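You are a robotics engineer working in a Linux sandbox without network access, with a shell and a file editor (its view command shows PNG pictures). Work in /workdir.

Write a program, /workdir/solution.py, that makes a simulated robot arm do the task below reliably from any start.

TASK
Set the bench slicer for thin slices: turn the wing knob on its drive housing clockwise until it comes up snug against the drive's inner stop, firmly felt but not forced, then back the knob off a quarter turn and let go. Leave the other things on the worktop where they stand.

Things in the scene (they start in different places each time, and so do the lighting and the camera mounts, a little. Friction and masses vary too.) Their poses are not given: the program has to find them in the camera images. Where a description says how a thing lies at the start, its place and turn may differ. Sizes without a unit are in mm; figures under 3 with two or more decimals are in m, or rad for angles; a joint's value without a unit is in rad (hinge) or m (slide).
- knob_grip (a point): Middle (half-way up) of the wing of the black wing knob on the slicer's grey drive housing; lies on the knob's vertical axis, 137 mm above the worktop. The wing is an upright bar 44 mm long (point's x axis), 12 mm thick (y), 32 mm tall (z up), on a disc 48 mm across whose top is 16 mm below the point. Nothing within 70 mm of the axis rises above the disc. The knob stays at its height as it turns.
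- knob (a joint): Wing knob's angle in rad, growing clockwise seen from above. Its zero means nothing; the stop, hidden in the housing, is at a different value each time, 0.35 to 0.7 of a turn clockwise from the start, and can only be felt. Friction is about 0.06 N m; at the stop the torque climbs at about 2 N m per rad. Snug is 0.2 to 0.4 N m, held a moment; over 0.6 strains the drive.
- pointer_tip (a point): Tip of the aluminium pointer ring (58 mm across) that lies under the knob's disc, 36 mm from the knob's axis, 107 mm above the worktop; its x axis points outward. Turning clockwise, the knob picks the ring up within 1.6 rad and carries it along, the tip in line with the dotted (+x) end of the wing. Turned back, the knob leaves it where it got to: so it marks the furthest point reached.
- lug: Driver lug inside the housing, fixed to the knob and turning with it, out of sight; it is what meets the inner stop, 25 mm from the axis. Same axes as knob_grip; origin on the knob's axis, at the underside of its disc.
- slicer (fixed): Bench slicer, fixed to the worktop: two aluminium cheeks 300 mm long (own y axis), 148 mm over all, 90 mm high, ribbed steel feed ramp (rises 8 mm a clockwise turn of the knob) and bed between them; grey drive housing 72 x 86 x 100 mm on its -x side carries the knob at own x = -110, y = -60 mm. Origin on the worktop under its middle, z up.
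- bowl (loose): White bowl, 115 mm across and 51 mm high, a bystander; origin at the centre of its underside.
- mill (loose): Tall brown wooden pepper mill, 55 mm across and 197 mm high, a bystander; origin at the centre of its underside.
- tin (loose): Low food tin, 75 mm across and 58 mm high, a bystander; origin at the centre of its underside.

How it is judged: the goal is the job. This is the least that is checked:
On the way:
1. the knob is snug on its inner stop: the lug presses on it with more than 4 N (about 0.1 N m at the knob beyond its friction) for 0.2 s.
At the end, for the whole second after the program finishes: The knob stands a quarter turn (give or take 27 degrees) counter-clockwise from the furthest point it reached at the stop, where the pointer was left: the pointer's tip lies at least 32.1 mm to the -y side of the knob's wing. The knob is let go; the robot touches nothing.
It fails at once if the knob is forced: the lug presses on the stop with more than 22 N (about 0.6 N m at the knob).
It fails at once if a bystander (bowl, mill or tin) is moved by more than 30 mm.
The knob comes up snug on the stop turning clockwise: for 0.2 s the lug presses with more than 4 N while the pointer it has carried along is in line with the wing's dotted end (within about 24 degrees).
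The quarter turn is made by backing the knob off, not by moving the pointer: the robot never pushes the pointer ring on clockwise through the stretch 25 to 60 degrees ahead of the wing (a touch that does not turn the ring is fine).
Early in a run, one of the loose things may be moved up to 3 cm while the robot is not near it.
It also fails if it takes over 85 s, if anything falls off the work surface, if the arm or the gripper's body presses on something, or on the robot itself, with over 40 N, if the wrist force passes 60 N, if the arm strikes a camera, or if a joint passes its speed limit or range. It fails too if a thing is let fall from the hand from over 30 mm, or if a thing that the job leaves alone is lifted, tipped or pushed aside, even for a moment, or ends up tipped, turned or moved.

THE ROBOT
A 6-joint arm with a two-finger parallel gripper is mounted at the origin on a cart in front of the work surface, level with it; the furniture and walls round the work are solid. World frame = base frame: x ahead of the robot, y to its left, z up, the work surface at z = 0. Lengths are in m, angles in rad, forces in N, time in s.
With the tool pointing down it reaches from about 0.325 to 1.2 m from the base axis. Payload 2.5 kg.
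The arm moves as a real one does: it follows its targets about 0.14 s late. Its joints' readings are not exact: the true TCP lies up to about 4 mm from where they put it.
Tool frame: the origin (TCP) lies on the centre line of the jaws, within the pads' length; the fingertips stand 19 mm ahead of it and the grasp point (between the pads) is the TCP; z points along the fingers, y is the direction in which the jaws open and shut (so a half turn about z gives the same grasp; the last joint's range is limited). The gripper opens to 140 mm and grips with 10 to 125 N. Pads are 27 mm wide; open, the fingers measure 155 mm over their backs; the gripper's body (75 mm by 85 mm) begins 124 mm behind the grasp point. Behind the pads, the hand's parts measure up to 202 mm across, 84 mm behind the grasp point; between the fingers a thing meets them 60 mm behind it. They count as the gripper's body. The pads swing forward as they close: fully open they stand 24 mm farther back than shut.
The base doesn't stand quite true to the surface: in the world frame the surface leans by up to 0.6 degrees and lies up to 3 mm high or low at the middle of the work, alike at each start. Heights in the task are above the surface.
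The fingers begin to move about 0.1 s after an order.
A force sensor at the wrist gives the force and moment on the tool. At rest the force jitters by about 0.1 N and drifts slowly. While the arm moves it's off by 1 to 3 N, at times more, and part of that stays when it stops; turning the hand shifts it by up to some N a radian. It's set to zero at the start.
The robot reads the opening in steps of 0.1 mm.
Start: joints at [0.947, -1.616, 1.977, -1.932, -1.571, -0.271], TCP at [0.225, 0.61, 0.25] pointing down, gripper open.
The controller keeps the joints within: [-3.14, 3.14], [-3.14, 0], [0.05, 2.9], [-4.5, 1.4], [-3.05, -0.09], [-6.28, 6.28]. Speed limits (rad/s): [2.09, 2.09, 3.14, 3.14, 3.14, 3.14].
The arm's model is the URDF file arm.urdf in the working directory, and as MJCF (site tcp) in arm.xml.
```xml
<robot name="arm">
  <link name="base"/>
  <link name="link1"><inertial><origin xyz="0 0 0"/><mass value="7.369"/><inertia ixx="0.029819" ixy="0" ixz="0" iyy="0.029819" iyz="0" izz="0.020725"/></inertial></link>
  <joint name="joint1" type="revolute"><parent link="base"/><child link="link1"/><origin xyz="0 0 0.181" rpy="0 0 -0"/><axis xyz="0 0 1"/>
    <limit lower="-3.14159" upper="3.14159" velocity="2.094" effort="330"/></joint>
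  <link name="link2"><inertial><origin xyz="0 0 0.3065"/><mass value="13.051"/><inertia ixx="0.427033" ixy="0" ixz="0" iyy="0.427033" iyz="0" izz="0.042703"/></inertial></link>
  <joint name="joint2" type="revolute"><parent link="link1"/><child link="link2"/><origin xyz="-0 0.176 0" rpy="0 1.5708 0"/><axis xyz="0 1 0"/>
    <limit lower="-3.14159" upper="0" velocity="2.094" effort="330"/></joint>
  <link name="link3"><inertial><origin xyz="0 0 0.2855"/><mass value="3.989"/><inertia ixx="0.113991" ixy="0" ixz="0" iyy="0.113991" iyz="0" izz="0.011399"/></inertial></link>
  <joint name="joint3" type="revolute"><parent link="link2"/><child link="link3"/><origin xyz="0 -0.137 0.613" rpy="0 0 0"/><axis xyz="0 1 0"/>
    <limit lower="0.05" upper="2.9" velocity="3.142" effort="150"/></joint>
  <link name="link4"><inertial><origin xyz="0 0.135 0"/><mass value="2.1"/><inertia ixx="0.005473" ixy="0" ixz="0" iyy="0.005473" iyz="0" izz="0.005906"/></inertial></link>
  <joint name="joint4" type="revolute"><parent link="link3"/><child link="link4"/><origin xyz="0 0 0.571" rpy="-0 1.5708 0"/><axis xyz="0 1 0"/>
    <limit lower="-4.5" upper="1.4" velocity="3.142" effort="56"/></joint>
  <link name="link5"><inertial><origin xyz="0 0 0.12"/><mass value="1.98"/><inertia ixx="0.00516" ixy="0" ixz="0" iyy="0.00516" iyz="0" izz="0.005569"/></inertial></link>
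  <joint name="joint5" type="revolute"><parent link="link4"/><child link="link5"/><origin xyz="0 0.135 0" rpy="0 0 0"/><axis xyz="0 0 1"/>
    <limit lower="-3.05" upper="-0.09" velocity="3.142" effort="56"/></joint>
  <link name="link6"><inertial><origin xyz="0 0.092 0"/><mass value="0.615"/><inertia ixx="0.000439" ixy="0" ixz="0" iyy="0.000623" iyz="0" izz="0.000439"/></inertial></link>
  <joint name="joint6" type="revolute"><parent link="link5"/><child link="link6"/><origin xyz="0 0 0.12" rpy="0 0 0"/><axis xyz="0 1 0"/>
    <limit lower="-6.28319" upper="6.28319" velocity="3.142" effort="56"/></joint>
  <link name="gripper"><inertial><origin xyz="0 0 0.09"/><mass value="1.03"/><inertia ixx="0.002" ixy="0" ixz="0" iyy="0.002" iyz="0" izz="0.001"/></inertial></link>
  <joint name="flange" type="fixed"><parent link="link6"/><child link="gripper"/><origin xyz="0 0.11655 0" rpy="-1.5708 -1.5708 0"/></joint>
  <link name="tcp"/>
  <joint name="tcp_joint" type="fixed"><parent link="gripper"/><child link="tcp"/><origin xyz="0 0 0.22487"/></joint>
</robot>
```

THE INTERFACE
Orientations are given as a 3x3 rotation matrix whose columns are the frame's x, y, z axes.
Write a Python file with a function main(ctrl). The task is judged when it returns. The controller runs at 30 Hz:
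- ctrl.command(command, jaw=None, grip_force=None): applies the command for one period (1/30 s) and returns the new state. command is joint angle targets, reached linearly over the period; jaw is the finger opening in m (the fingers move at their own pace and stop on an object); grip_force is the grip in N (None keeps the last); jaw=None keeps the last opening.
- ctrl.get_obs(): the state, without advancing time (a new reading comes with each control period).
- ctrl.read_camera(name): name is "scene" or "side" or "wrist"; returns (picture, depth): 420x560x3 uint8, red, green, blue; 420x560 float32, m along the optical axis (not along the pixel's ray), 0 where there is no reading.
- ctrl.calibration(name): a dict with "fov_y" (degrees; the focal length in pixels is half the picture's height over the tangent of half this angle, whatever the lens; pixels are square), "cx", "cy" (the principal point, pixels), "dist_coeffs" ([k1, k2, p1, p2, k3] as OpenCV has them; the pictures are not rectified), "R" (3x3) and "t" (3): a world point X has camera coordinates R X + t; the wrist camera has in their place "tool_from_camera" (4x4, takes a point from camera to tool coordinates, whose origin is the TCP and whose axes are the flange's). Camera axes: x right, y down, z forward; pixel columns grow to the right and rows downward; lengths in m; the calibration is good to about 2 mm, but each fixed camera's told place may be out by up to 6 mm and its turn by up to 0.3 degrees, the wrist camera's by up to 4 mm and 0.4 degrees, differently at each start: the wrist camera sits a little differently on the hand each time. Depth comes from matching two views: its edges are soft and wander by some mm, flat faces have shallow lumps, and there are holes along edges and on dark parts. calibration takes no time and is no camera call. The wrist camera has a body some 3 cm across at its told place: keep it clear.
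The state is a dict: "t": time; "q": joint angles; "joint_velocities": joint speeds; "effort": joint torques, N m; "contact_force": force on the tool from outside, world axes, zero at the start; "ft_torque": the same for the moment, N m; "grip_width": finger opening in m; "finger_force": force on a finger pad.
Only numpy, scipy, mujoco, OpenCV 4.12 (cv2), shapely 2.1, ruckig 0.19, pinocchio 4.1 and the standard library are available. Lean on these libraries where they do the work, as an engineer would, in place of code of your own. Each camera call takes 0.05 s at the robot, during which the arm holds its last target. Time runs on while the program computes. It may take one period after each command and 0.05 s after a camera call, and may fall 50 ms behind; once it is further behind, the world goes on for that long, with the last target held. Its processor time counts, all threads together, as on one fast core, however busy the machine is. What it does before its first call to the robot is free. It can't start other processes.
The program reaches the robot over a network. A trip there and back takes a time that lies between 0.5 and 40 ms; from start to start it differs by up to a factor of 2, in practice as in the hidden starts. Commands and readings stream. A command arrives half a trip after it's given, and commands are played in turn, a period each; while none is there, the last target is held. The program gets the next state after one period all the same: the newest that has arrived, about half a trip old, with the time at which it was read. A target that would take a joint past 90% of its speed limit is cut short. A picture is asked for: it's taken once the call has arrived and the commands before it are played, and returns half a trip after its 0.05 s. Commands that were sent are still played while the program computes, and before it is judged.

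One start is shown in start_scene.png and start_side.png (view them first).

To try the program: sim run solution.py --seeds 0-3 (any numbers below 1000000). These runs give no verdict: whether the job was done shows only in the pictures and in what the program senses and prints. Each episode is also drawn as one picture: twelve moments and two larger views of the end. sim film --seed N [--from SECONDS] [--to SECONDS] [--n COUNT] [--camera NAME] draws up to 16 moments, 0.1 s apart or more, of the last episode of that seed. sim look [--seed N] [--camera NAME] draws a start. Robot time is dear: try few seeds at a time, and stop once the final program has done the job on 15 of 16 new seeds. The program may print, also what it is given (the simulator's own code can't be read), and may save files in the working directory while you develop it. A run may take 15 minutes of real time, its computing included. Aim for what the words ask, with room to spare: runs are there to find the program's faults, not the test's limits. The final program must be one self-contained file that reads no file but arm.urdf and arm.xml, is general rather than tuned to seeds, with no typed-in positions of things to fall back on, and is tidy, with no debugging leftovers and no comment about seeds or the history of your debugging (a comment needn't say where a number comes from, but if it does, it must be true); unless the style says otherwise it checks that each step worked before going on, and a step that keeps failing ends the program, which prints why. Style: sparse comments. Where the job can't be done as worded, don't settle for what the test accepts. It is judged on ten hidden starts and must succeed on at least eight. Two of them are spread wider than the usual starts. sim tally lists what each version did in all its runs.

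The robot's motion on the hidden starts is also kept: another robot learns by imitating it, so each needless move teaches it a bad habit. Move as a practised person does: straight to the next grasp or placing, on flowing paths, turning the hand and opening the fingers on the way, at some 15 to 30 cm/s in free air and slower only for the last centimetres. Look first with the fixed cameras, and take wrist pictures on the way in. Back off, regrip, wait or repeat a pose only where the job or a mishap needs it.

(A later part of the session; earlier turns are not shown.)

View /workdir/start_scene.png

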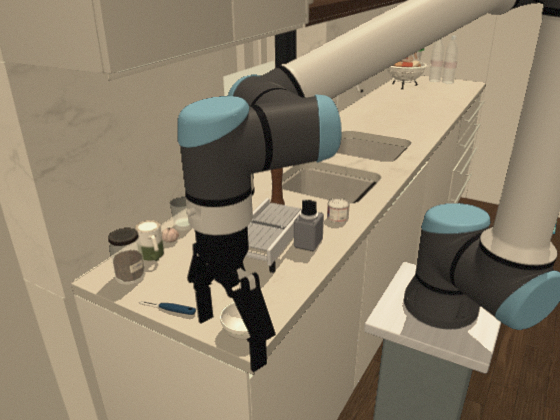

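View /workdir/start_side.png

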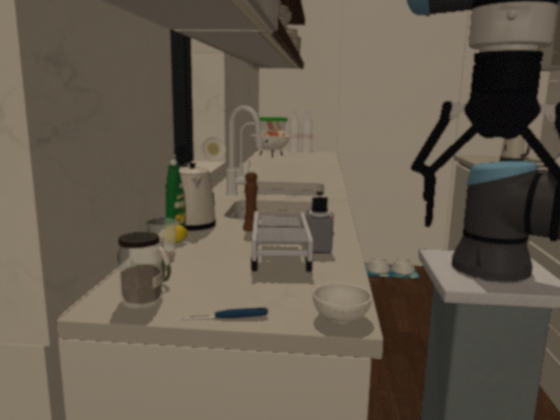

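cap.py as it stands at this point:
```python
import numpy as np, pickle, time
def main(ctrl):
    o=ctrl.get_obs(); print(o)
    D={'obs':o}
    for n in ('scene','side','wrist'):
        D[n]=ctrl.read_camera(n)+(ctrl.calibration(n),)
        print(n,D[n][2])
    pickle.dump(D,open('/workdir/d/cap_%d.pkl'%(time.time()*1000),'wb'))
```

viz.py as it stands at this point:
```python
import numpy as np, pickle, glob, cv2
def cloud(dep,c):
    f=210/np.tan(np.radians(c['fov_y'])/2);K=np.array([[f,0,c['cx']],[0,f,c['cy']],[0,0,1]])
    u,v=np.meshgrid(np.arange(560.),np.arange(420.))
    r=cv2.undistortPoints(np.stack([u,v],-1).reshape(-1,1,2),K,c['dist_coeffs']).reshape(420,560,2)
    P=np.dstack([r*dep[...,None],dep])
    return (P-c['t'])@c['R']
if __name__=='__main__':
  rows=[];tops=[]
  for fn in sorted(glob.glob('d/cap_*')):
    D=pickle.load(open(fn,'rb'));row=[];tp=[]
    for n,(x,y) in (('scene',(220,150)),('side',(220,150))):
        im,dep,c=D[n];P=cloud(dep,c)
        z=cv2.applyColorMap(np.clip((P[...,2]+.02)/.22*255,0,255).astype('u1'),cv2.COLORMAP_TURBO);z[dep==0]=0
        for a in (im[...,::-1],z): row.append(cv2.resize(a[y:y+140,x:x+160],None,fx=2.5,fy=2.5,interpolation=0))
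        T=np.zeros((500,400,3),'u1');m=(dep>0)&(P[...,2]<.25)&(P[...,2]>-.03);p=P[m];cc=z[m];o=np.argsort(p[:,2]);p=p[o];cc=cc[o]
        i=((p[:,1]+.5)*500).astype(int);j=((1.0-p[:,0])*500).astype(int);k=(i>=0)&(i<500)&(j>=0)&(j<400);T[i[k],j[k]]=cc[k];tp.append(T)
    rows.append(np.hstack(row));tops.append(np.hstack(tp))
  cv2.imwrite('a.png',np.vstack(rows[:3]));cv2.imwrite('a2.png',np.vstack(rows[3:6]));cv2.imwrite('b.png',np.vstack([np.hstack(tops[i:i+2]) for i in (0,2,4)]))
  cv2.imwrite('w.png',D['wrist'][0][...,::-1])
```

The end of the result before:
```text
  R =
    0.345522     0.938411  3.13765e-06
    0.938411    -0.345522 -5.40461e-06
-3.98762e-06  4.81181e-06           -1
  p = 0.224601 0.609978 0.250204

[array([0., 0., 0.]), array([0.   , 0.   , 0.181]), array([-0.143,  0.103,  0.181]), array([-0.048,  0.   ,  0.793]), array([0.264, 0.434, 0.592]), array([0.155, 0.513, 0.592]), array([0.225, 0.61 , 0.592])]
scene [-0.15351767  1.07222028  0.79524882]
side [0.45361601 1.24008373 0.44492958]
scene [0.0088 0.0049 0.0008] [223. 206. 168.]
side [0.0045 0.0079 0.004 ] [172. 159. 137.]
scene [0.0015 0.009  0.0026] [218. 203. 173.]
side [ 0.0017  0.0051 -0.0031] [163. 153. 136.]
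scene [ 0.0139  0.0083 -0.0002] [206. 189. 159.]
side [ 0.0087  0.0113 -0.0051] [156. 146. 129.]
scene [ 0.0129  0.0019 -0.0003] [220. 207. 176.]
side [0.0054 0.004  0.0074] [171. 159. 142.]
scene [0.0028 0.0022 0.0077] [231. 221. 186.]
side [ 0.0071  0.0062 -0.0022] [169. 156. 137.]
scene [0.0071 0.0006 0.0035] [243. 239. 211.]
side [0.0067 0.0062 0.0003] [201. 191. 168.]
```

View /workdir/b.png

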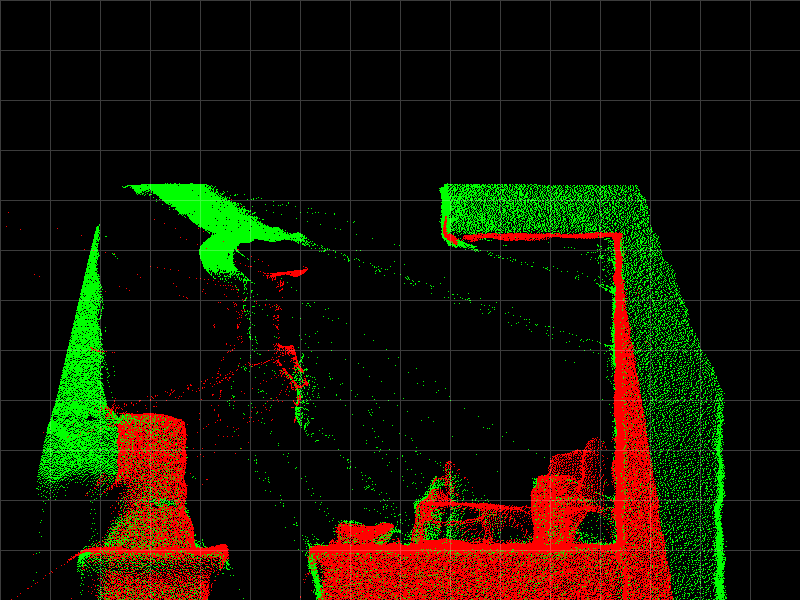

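```bash
cd /workdir; sed -i 's/; print(o)//; /print(n,/d' cap.py; sim run cap.py --seeds 6-15 >/dev/null; cat > t2.py <<'E'
from viz import *
fs=sorted(glob.glob('d/cap_*'));ims=[]
for fn in fs:
  D=pickle.load(open(fn,'rb'))
  im,dep,c=D['scene'];P=cloud(dep,c)[dep>0]
  k=(np.hypot(P[:,0]-.225,P[:,1]-.61)<.05)&(P[:,2]>.55);top=np.percentile(P[k,2],[90,99])
  k=(P[:,0]>.5)&(P[:,0]<.7)&(P[:,2]>.65)&(abs(P[:,1])<.3);xf=np.median(P[k,0])
  im,dep,c=D['side'];P=cloud(dep,c)[dep>0]
  k=(P[:,0]>.6)&(P[:,0]<.85)&(P[:,2]>.5)&(abs(P[:,1]-.1)<.3)
  print(top.round(3),xf.round(3),np.percentile(P[k,2],[5,50]).round(3))
  ims.append(np.hstack([D['scene'][0][130:350,180:380],D['side'][0][130:350,180:380]])[...,::-1])
cv2.imwrite('b.png',np.vstack([np.hstack(ims[i:i+4]) for i in range(0,16,4)]))
E
python3 t2.py
```

View /workdir/b.png

```text
[0.638 0.641] 0.591 [0.623 0.628]
[0.643 0.646] 0.583 [0.612 0.619]
[0.638 0.64 ] 0.584 [0.615 0.622]
[0.641 0.645] 0.598 [0.629 0.637]
[0.644 0.647] 0.586 [0.615 0.622]
[0.641 0.645] 0.599 [0.618 0.629]
[0.642 0.646] 0.583 [0.611 0.617]
[0.643 0.647] 0.596 [0.627 0.633]
[0.643 0.647] 0.598 [0.619 0.63 ]
[0.641 0.643] 0.584 [0.622 0.628]
[0.64  0.645] 0.59 [0.624 0.632]
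[0.646 0.649] 0.582 [0.616 0.624]
[0.644 0.647] 0.582 [0.622 0.632]
[0.646 0.649] 0.583 [0.621 0.632]
[0.638 0.642] 0.584 [0.618 0.627]
[0.64  0.643] 0.595 [0.618 0.626]
```

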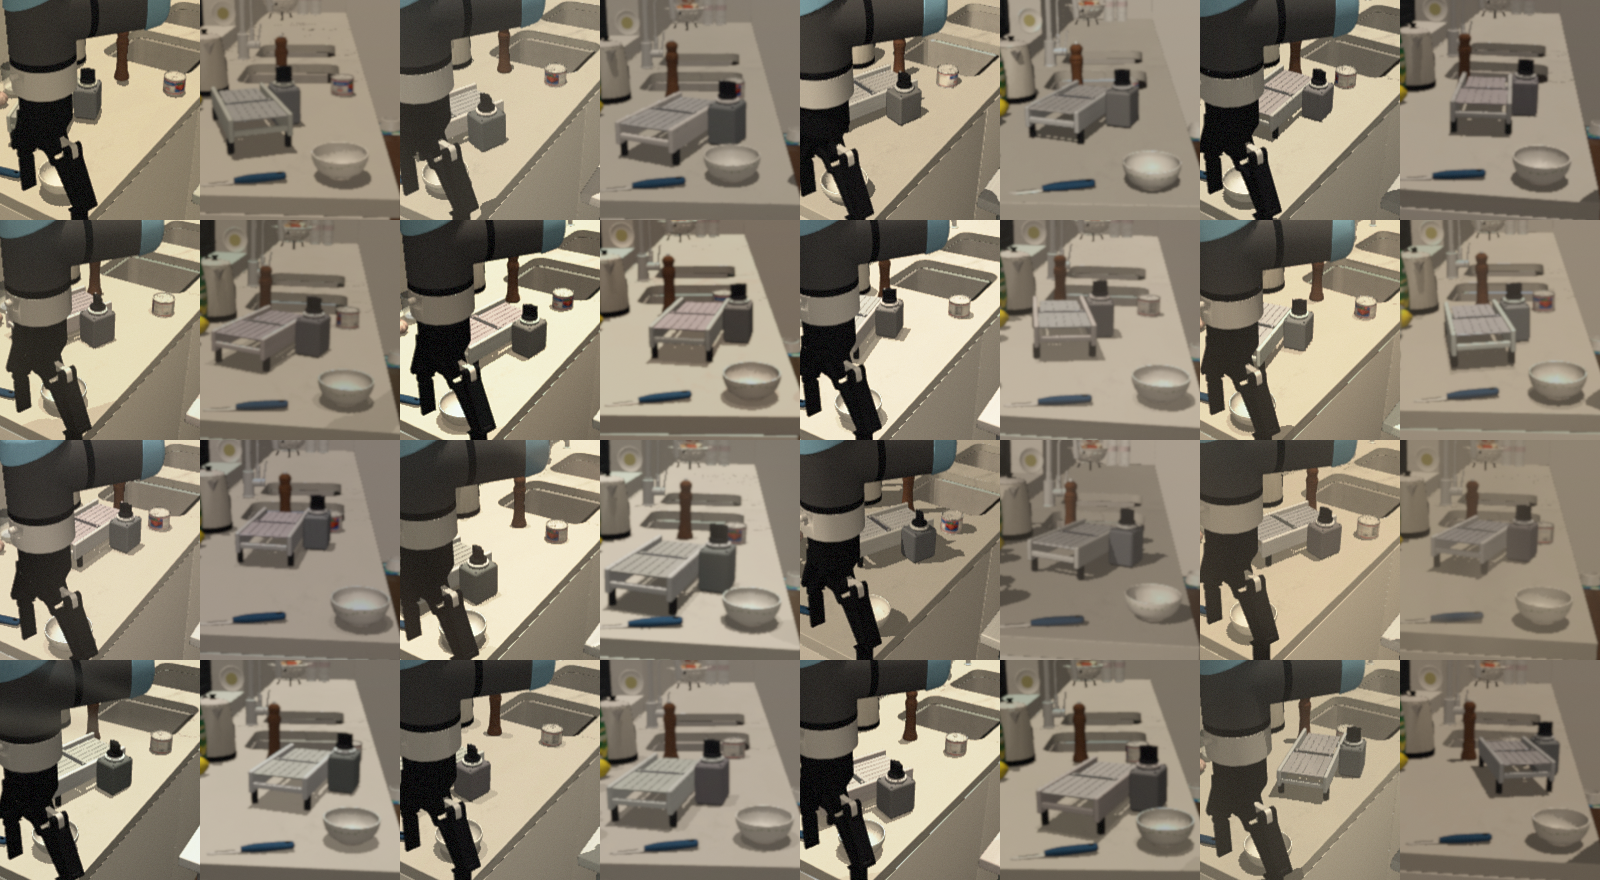

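```bash
cd /workdir; cat > base.py <<'E'
"""Turn the slicer's wing knob snug against its stop, then back it off a quarter turn."""
import cv2
import numpy as np
import pinocchio as pin
from ruckig import InputParameter, Ruckig, Trajectory
from scipy import ndimage, optimize

cv2.setNumThreads(1)

DT = 1 / 30
WING_Z, WING_TOP, DISC_TOP = 0.137, 0.153, 0.121


class Failure(Exception):
    pass


class View:
    """One picture with its camera's pose in the world."""

    def __init__(self, picture, depth, calib, tool=None):
        self.picture, self.depth = picture, depth
        self.f = depth.shape[0] / 2 / np.tan(np.radians(calib["fov_y"]) / 2)
        self.K = np.array([[self.f, 0, calib["cx"]], [0, self.f, calib["cy"]], [0, 0, 1]])
        self.dist = np.asarray(calib["dist_coeffs"], float)
        if tool is None:
            self.R = np.asarray(calib["R"]).T
            self.origin = -self.R @ calib["t"]
        else:
            pose = tool @ calib["tool_from_camera"]
            self.R, self.origin = pose[:3, :3], pose[:3, 3]

    def rays(self, uv):
        """World directions, scaled to unit depth."""
        xy = cv2.undistortPoints(np.asarray(uv, float).reshape(-1, 1, 2), self.K, self.dist)[:, 0]
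        return np.c_[xy, np.ones(len(xy))] @ self.R.T

    def project(self, points):
        p = (np.reshape(points, (-1, 3)) - self.origin) @ self.R
        x, y = p[:, 0] / p[:, 2], p[:, 1] / p[:, 2]
        r2 = x * x + y * y
        k1, k2, p1, p2, k3 = self.dist
        radial = 1 + r2 * (k1 + r2 * (k2 + r2 * k3))
        u = x * radial + 2 * p1 * x * y + p2 * (r2 + 2 * x * x)
        v = y * radial + 2 * p2 * x * y + p1 * (r2 + 2 * y * y)
        return np.c_[u, v] * self.f + self.K[:2, 2]


def sample(image, uv, order=1):
    return ndimage.map_coordinates(image, [uv[..., 1], uv[..., 0]], order=order, mode="nearest")


def spot_knobs(view):
    """Knob-sized black patches that stand at the knob's height, as (contrast, point), best first."""
    bright = view.picture.max(axis=2).astype(np.float32)
    shade = np.log(cv2.GaussianBlur(bright, (0, 0), 0.8) + 10)
    uv = np.argwhere(bright < 0.45 * np.percentile(bright, 80))[::2, ::-1]
    rays = view.rays(uv)
    depth = (WING_Z - view.origin[2]) / np.minimum(rays[:, 2], -1e-3)
    reach = np.hypot(*(view.origin + rays * depth[:, None])[:, :2].T)
    keep = (reach > 0.3) & (reach < 1.0)
    uv, rays, depth = uv[keep], rays[keep], depth[keep]

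    def around(image, offsets_mm, order=1):
        scale = view.f / depth[:, None, None] / 1000
        return sample(image, uv[:, None] + np.array(offsets_mm) * scale, order)

    inside = around(shade, [(0, 0), (0, -9), (0, 9), (-7, 10), (7, 10)]).max(axis=1)
    outside = around(shade, [(-33, -4), (33, -4), (-33, 14), (33, 14), (-16, -30), (16, -30), (0, 30)])
    contrast = np.sort(outside, axis=1)[:, 1:4].mean(axis=1) - inside
    seen = around(view.depth, [(i, j) for i in (-12, 0, 12) for j in (0, 8, 16, 24, 32)], 0)
    below = around(view.depth, [(i, j) for i in (-20, 0, 20) for j in (45, 60)], 0)
    found = []
    for i in np.argsort(-contrast)[:400]:
        if contrast[i] < 0.3 or seen[i].max() == 0 or below[i].max() == 0:
            continue
        distance = np.median(seen[i][seen[i] > 0])
        point = view.origin + rays[i] * distance
        supported = -0.2 < np.median(below[i][below[i] > 0]) - distance < 0.03
        fresh = all(np.linalg.norm(point - p) > 0.05 for _, p in found)
        if supported and fresh and abs(point[2] - WING_Z) < 0.025:
            found.append((contrast[i], point))
    return found
E
cat > t3.py <<'E'
from base import *
import glob,pickle,time
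for fn in sorted(glob.glob('d/cap_*')):
  D=pickle.load(open(fn,'rb'));t=time.time()
  print([[(round(float(c),2),p.round(3).tolist()) for c,p in spot_knobs(View(*D[n]))] for n in('scene','side')],round(time.time()-t,3))
E
python3 t3.py
```

```text
[[(1.78, [0.562, -0.014, 0.131]), (0.44, [0.784, 0.298, 0.146])], [(1.46, [0.575, -0.007, 0.137]), (0.54, [0.602, -0.298, 0.154]), (0.5, [0.808, 0.334, 0.148]), (0.32, [0.584, -0.16, 0.139])]] 0.074
[[(1.05, [0.45, 0.088, 0.132])], [(1.46, [0.455, 0.099, 0.13]), (0.71, [0.646, -0.347, 0.152]), (0.53, [0.811, 0.333, 0.139])]] 0.067
[[(1.45, [0.478, -0.047, 0.129]), (0.46, [0.792, 0.336, 0.146])], [(1.59, [0.5, -0.051, 0.128]), (0.37, [0.821, 0.332, 0.142]), (0.33, [0.645, -0.257, 0.157])]] 0.097
[[(1.94, [0.492, -0.105, 0.133])], [(1.37, [0.474, -0.082, 0.144]), (0.48, [0.813, 0.334, 0.149]), (0.43, [0.679, -0.27, 0.132])]] 0.061
[[(1.06, [0.497, -0.002, 0.138])], [(0.8, [0.514, 0.0, 0.13])]] 0.064
[[(2.08, [0.442, -0.035, 0.139])], [(1.71, [0.437, -0.038, 0.132]), (0.66, [0.648, -0.323, 0.16])]] 0.073
[[(1.78, [0.56, -0.094, 0.132])], [(0.7, [0.561, -0.091, 0.124])]] 0.053
[[(1.23, [0.529, -0.03, 0.143])], [(0.73, [0.519, -0.024, 0.146])]] 0.053
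[[(1.01, [0.506, -0.148, 0.134]), (0.44, [0.789, 0.301, 0.152])], [(1.53, [0.497, -0.142, 0.138]), (0.55, [0.606, -0.312, 0.161]), (0.42, [0.81, 0.334, 0.148])]] 0.076
[[(1.13, [0.469, 0.135, 0.137])], [(0.71, [0.487, 0.14, 0.131])]] 0.06
[[(1.54, [0.461, -0.076, 0.131]), (0.58, [0.797, 0.32, 0.143])], [(0.85, [0.482, -0.059, 0.138]), (0.43, [0.824, 0.33, 0.15])]] 0.087
[[(0.99, [0.458, -0.091, 0.139])], [(0.58, [0.476, -0.091, 0.132]), (0.49, [0.814, 0.34, 0.144])]] 0.061
[[(1.72, [0.426, -0.023, 0.141])], [(1.55, [0.435, -0.027, 0.137]), (0.51, [0.658, -0.287, 0.119]), (0.51, [0.629, -0.058, 0.115])]] 0.067
[[(1.89, [0.509, 0.073, 0.141]), (0.45, [0.663, -0.305, 0.116])], [(1.42, [0.521, 0.069, 0.139]), (0.67, [0.671, -0.304, 0.16]), (0.5, [0.815, 0.327, 0.144])]] 0.071
[[(1.87, [0.424, 0.106, 0.131]), (0.51, [0.634, -0.327, 0.113])], [(1.7, [0.423, 0.117, 0.135]), (0.55, [0.632, -0.301, 0.16])]] 0.079
[[(0.74, [0.426, -0.169, 0.13])], [(1.56, [0.429, -0.162, 0.135]), (0.66, [0.814, 0.335, 0.146]), (0.66, [0.671, -0.277, 0.16]), (0.34, [0.894, -0.165, 0.126])]] 0.07
```

```bash
cd /workdir; cat > arm_part.py <<'E'


class Arm:
    """Keeps the tool pointing down; a pose is (x, y, z, turn), the turn clockwise from above."""

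    def __init__(self, ctrl):
        self.model = pin.buildModelFromUrdf("arm.urdf")
        self.data = self.model.createData()
        self.tcp = self.model.getFrameId("tcp")
        self.ctrl = ctrl
        self.obs = ctrl.get_obs()
        self.q = np.array(self.obs["q"])
        tool = self.tool(self.q)
        self.pose = np.r_[tool[:3, 3], -np.arctan2(tool[1, 0], tool[0, 0])]
        self.velocity, self.acceleration = np.zeros(4), np.zeros(4)
        self.jaw = self.grip = None

    def tool(self, q):
        pin.framesForwardKinematics(self.model, self.data, np.asarray(q))
        return self.data.oMf[self.tcp].homogeneous

    def step(self, pose):
        c, s = np.cos(pose[3]), np.sin(pose[3])
        rotation = np.array([[c, -s, 0], [-s, -c, 0], [0, 0, -1]])
        for _ in range(3):
            tool = self.tool(self.q)
            error = np.r_[pose[:3] - tool[:3, 3], pin.log3(rotation @ tool[:3, :3].T)]
            jacobian = pin.computeFrameJacobian(self.model, self.data, self.q, self.tcp, pin.LOCAL_WORLD_ALIGNED)
            self.q = self.q + np.linalg.solve(jacobian, error)
        self.pose = np.array(pose)
        self.obs = self.ctrl.command(self.q, jaw=self.jaw, grip_force=self.grip)

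    def plan(self, goal, speed=0.28, spin=1.8, end_velocity=np.zeros(4)):
        inp = InputParameter(4)
        inp.current_position, inp.current_velocity = self.pose, self.velocity
        inp.current_acceleration = self.acceleration
        inp.target_position, inp.target_velocity = goal, end_velocity
        inp.max_velocity = [speed] * 3 + [spin]
        inp.max_acceleration = [0.6] * 3 + [5]
        inp.max_jerk = [3] * 3 + [25]
        trajectory = Trajectory(4)
        Ruckig(4).calculate(inp, trajectory)
        return trajectory

    def follow(self, trajectory, until=lambda: False):
        for t in np.arange(DT, trajectory.duration + DT, DT):
            pose, self.velocity, self.acceleration = map(np.array, trajectory.at_time(t))
            self.step(pose)
            if until():
                return
E
cat base.py arm_part.py > dev.py; cat >> dev.py <<'E'

def main(ctrl):
    import pickle,time
    arm=Arm(ctrl);shots=[]
    c=[spot_knobs(View(*ctrl.read_camera(n),ctrl.calibration(n)))[0][1] for n in('scene','side')]
    k=np.mean(c,0);print(k,arm.pose)
    def shot():
        a=arm.obs;im=ctrl.read_camera('wrist');b=ctrl.get_obs();arm.step(arm.pose);shots.append((im,a,b,arm.obs,ctrl.calibration('wrist')));print(a['t'],b['t'],arm.obs['t'])
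    def wait(n):
        for i in range(n):arm.step(arm.pose)
    arm.jaw=0.06
    g=np.r_[k[:2],0.195,arm.pose[3]+0.6]
    for d in (0.2,0.1,0.04):
        arm.follow(arm.plan(g),lambda:np.linalg.norm(arm.pose[:2]-k[:2])<d);shot()
    arm.follow(arm.plan(g));wait(12);shot()
    for i in range(2):
        g[3]+=1.57;arm.jaw-=0.02;arm.follow(arm.plan(g));wait(12);shot()
    pickle.dump((k,shots),open('/workdir/d/w_%d.pkl'%(time.time()*1000),'wb'))
E
sim run dev.py --seeds 0-2
cat > t4.py <<'E'
from dev import *
import glob,pickle
m=pin.buildModelFromUrdf('arm.urdf');d=m.createData()
def fk(q):
    pin.framesForwardKinematics(m,d,q);return d.oMf[m.getFrameId('tcp')].homogeneous
if __name__=='__main__':
  rows=[];full=[]
  for fn in sorted(glob.glob('d/w_*')):
    k,S=pickle.load(open(fn,'rb'));r1=[];r2=[]
    for im,a,b,c,cal in S:
        V=View(*im,cal,fk(b['q']));u,v=V.project(k)[0]
        uv=np.argwhere(im[1]>-1)[:,::-1];z=(V.origin+V.rays(uv)*im[1].reshape(-1,1))[:,2].reshape(420,560)
        Z=cv2.applyColorMap(np.clip((z-.08)/.09*255,0,255).astype('u1'),cv2.COLORMAP_TURBO);Z[im[1]==0]=0
        g=(255*(im[0][...,::-1]/255)**.6).astype('u1')
        for r,x in((r1,g),(r2,Z)): r.append(cv2.resize(cv2.getRectSubPix(x,(130,130),(float(u),float(v))),None,fx=2,fy=2))
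        full.append(im[0][...,::-1])
    rows+=[np.hstack(r1),np.hstack(r2)]
  cv2.imwrite('a.png',np.vstack(rows));cv2.imwrite('b.png',np.vstack([np.hstack(full[:3]),np.hstack(full[3:6])]))
E
python3 t4.py
```

View /workdir/a.png

View /workdir/b.png

```text
seed 0: ran (8.73 s)
  peaks (forces smoothed over 0.04 s; joint_speed as a share of its limit): {'wrist_N': 3.07, 'joint_speed': 0.57}
  printed:
    [0.45271645 0.09344472 0.13086141] [ 0.22460127  0.60996876  0.25020101 -1.21801339]
    1.675 1.75 1.7833
    2.1167 2.1917 2.225
    2.4583 2.5333 2.5667
    3.4 3.475 3.5083
    5.3417 5.425 5.4583
    7.2917 7.375 7.4083
seed 1: ran (9.18 s)
  peaks (forces smoothed over 0.04 s; joint_speed as a share of its limit): {'wrist_N': 3.22, 'joint_speed': 0.57}
  printed:
    [ 0.56861988 -0.01042583  0.13398986] [ 0.2246012   0.60997774  0.25020438 -1.21800131]
    2.125 2.2083 2.2417
    2.5417 2.6333 2.6667
    2.9 2.9833 3.0167
    3.8167 3.9083 3.9417
    5.775 5.8583 5.8917
    7.725 7.8167 7.85
seed 2: ran (9.37 s, 0.12 s of it while the program computed)
  peaks (forces smoothed over 0.04 s; joint_speed as a share of its limit): {'wrist_N': 3.05, 'joint_speed': 0.57}
  printed:
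    [ 0.48910327 -0.04816729  0.12878086] [ 0.22459458  0.60997446  0.25020033 -1.2180053 ]
    2.2917 2.375 2.4083
    2.775 2.85 2.8833
    3.0833 3.1667 3.2
    4.0333 4.1083 4.1417
    5.975 6.0583 6.0917
    7.925 8.0083 8.0417
seed 0 drawn, picture: /workdir/pics/film_19_0.png
seed 1 drawn, picture: /workdir/pics/film_19_1.png
seed 2 drawn, picture: /workdir/pics/film_19_2.png
3 run
```

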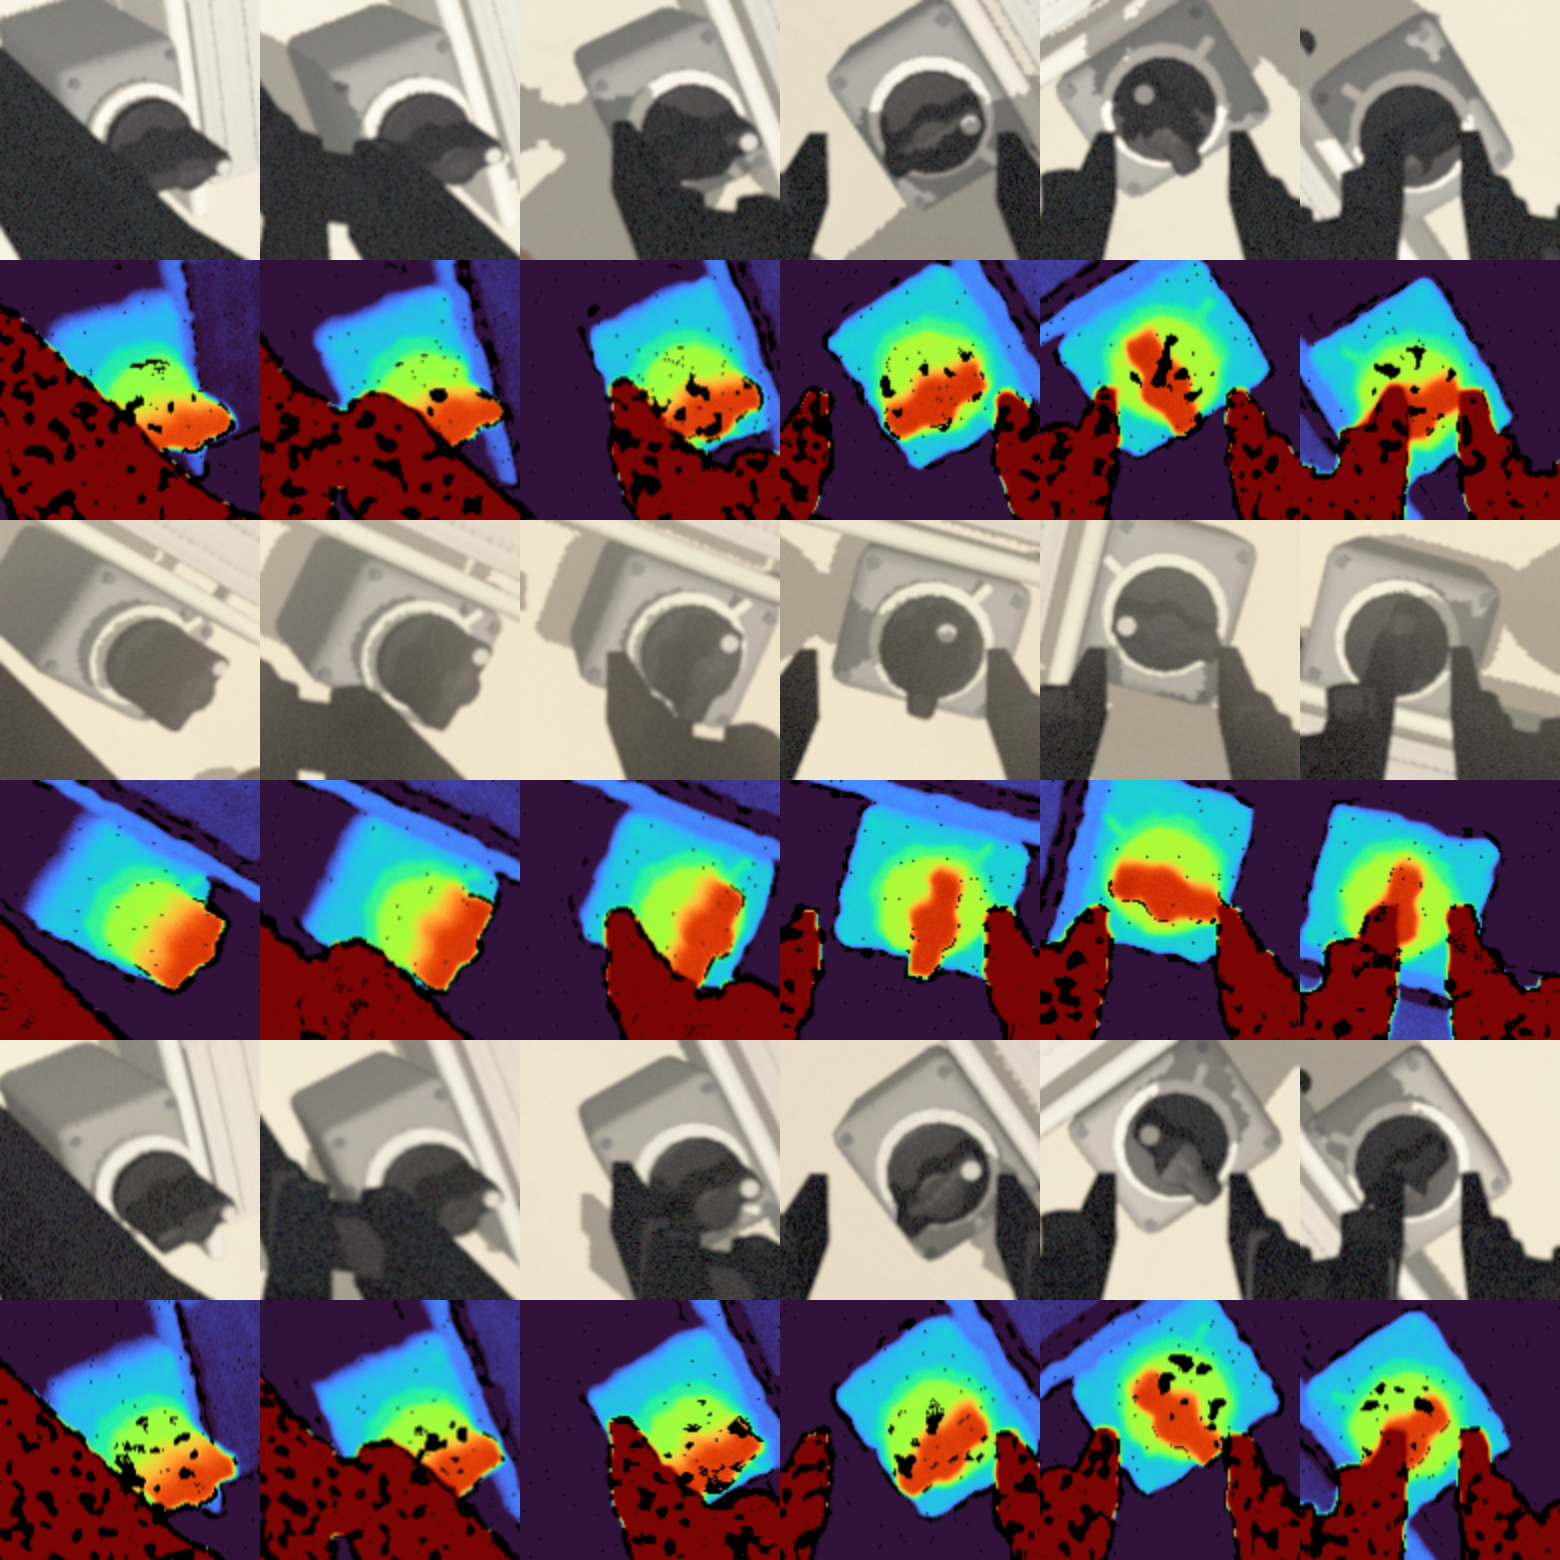

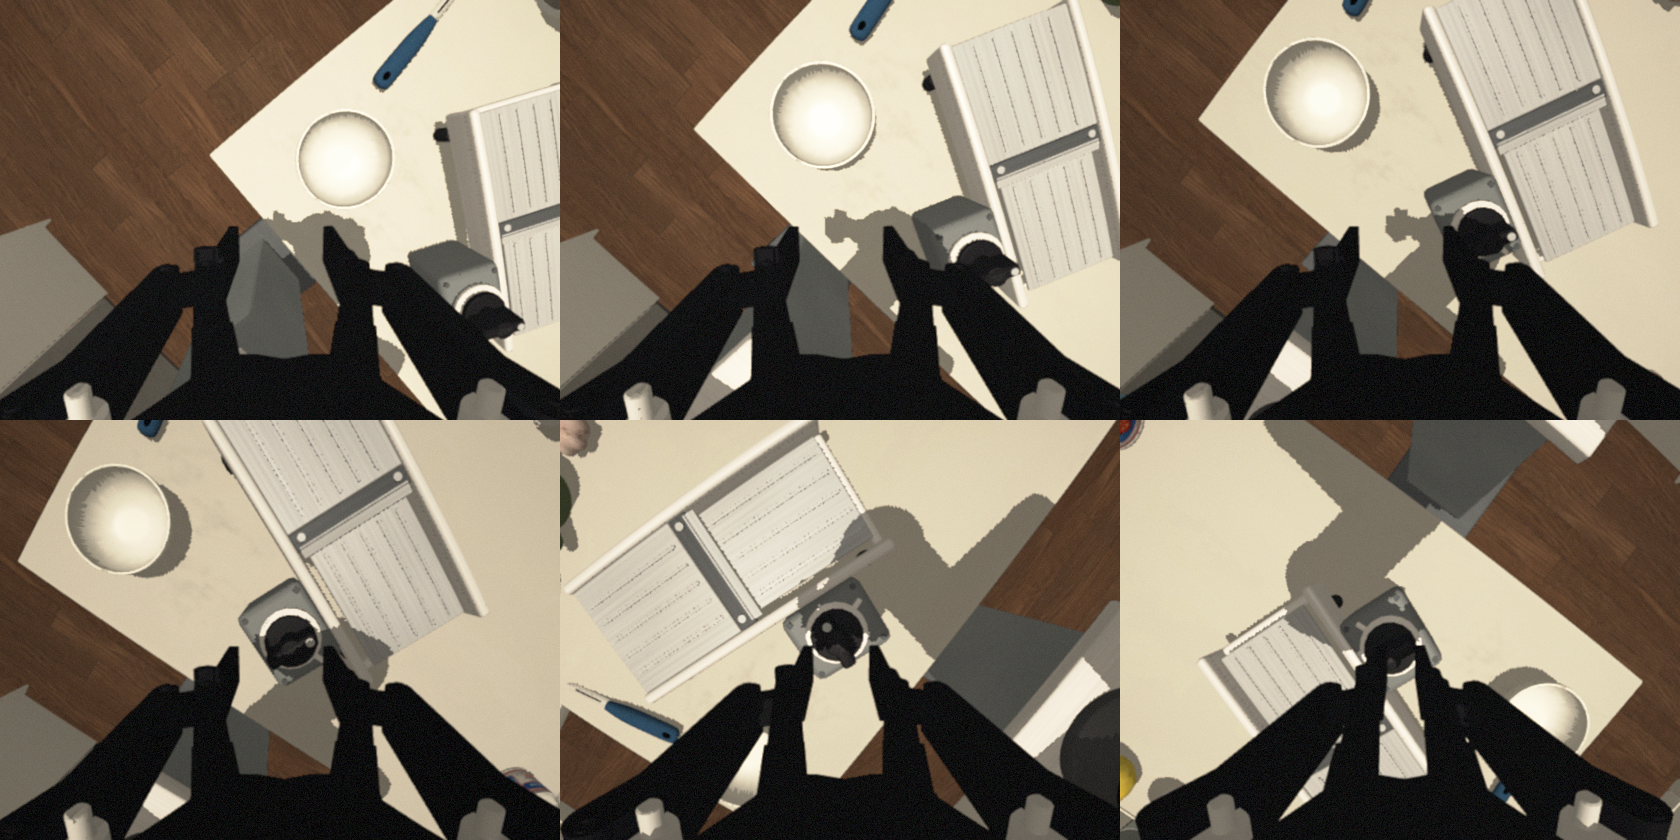

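```bash
cd /workdir; cat > fit_part.py <<'E'


def heading(turn):
    return np.array([np.cos(turn), -np.sin(turn), 0])


def outline_scores(view, point, turns):
    """How well the knob's silhouette matches the picture near the point, for each turn of the wing."""
    half, fine = 16, 4
    centre = view.project(point)[0]
    size = 2 * half + 1
    patch = cv2.getRectSubPix(view.picture.max(axis=2), (size + 8, size + 8), tuple(centre), patchType=cv2.CV_32F)
    patch = cv2.resize(patch, None, fx=2, fy=2)
    black, light = np.percentile(patch, [5, 70])
    patch = np.clip(patch, black, 0.6 * black + 0.4 * light)
    disc = [0.024 * heading(a) + [0, 0, z - WING_Z] for a in np.arange(16) * np.pi / 8 for z in (DISC_TOP - 0.008, DISC_TOP)]
    box = np.array([(x, y, z) for x in (-0.022, 0.022) for y in (-0.006, 0.006) for z in (-0.016, 0.016)])
    scores = []
    for turn in turns:
        wing = box @ [heading(turn), heading(turn - np.pi / 2), (0, 0, 1)]
        template = np.ones((size * fine, size * fine), np.uint8)
        for part in (disc, wing):
            uv = (view.project(point + part) - centre + half + 0.5) * fine
            cv2.fillConvexPoly(template, cv2.convexHull(uv.astype(np.int32)), 0)
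        template = cv2.resize(template.astype(np.float32), None, fx=2 / fine, fy=2 / fine, interpolation=cv2.INTER_AREA)
        template = cv2.GaussianBlur(template, (0, 0), 1.2)[6:-6, 6:-6]
        scores.append(cv2.matchTemplate(patch, template, cv2.TM_CCOEFF_NORMED).max())
    return np.array(scores)


def fit_wing(view, guess):
    """Middle and turn (modulo a half turn) of the wing, from its top face in a wrist picture, or None."""
    u0, v0 = view.project([*guess[:2], WING_TOP])[0].astype(int)
    rows, cols = view.depth.shape
    v, u = np.mgrid[max(v0 - 75, 0):min(v0 + 75, rows), max(u0 - 75, 0):min(u0 + 75, cols)]
    if v.size < 5000:
        return None
    depth = view.depth[v, u]
    rays = view.rays(np.dstack([u, v])).reshape(*u.shape, 3)
    height = view.origin[2] + rays[..., 2] * depth
    nearest = ndimage.distance_transform_edt(depth == 0, return_distances=False, return_indices=True)
    height = height[tuple(nearest)]
    fingers = ndimage.binary_dilation(height > WING_TOP + 0.014, iterations=3)
    labels, count = ndimage.label(ndimage.binary_opening((height > WING_TOP - 0.014) & ~fingers, iterations=2))
    if count == 0:
        return None
    blob = labels == np.bincount(labels.ravel())[1:].argmax() + 1
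    top = np.percentile(height[blob], 65)
    face = rays[blob & (height > top - 0.008)]
    xy = (view.origin + face * ((top - view.origin[2]) / face[:, 2:]))[:, :2]
    variance, axes = np.linalg.eigh(np.cov(xy.T))
    width, length = np.sqrt(12 * variance)
    return np.r_[xy.mean(axis=0), top - (WING_TOP - WING_Z), -np.arctan2(axes[1, 1], axes[0, 1])],width,length,(ndimage.binary_dilation(blob)&fingers).sum()
E
cat base.py arm_part.py fit_part.py > lib.py
cat > t5.py <<'E'
from lib import *
from t4 import fk
import glob,pickle,time
np.set_printoptions(precision=1,suppress=True,linewidth=200)
T=np.arange(-9,9)*np.pi/18
for fn in sorted(glob.glob('d/cap_*')):
  D=pickle.load(open(fn,'rb'));t=time.time();S=[]
  for n in('scene','side'):
    V=View(*D[n]);p=spot_knobs(V)[0][1];S.append(outline_scores(V,p,T))
  print(p.round(3)*1000,[(round(np.degrees(T[s.argmax()])),round(float(s.max()),2)) for s in S+[S[0]+S[1]]],time.time()-t)
for fn in sorted(glob.glob('d/w_*')):
    k,S=pickle.load(open(fn,'rb'));print(k*1000)
    for im,a,b,c,cal in S:
      o=[]
      for lag in (0,0.05):
        w=lag/(b['t']-a['t']);t=time.time()
        r=fit_wing(View(*im,cal,fk(b['q']*(1-w)+a['q']*w)),k)
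        o.append(r and (np.r_[r[0][:3]*1000,(np.degrees(r[0][3])+90)%180-90,r[1]*1e3,r[2]*1e3,r[3]]))
      print(*o,round(time.time()-t,3))
E
python3 t5.py
```

```text
Traceback (most recent call last):
  File "/workdir/t5.py", line 9, in <module>
    V=View(*D[n]);p=spot_knobs(V)[0][1];S.append(outline_scores(V,p,T))
                                                 ~~~~~~~~~~~~~~^^^^^^^
  File "/workdir/lib.py", line 160, in outline_scores
    scores.append(cv2.matchTemplate(patch, template, cv2.TM_CCOEFF_NORMED).max())
                  ~~~~~~~~~~~~~~~~~^^^^^^^^^^^^^^^^^^^^^^^^^^^^^^^^^^^^^^^
cv2.error: OpenCV(4.12.0) /io/opencv/modules/imgproc/src/templmatch.cpp:1168: error: (-215:Assertion failed) (depth == CV_8U || depth == CV_32F) && type == _templ.type() && _img.dims() <= 2 in function 'matchTemplate'
```

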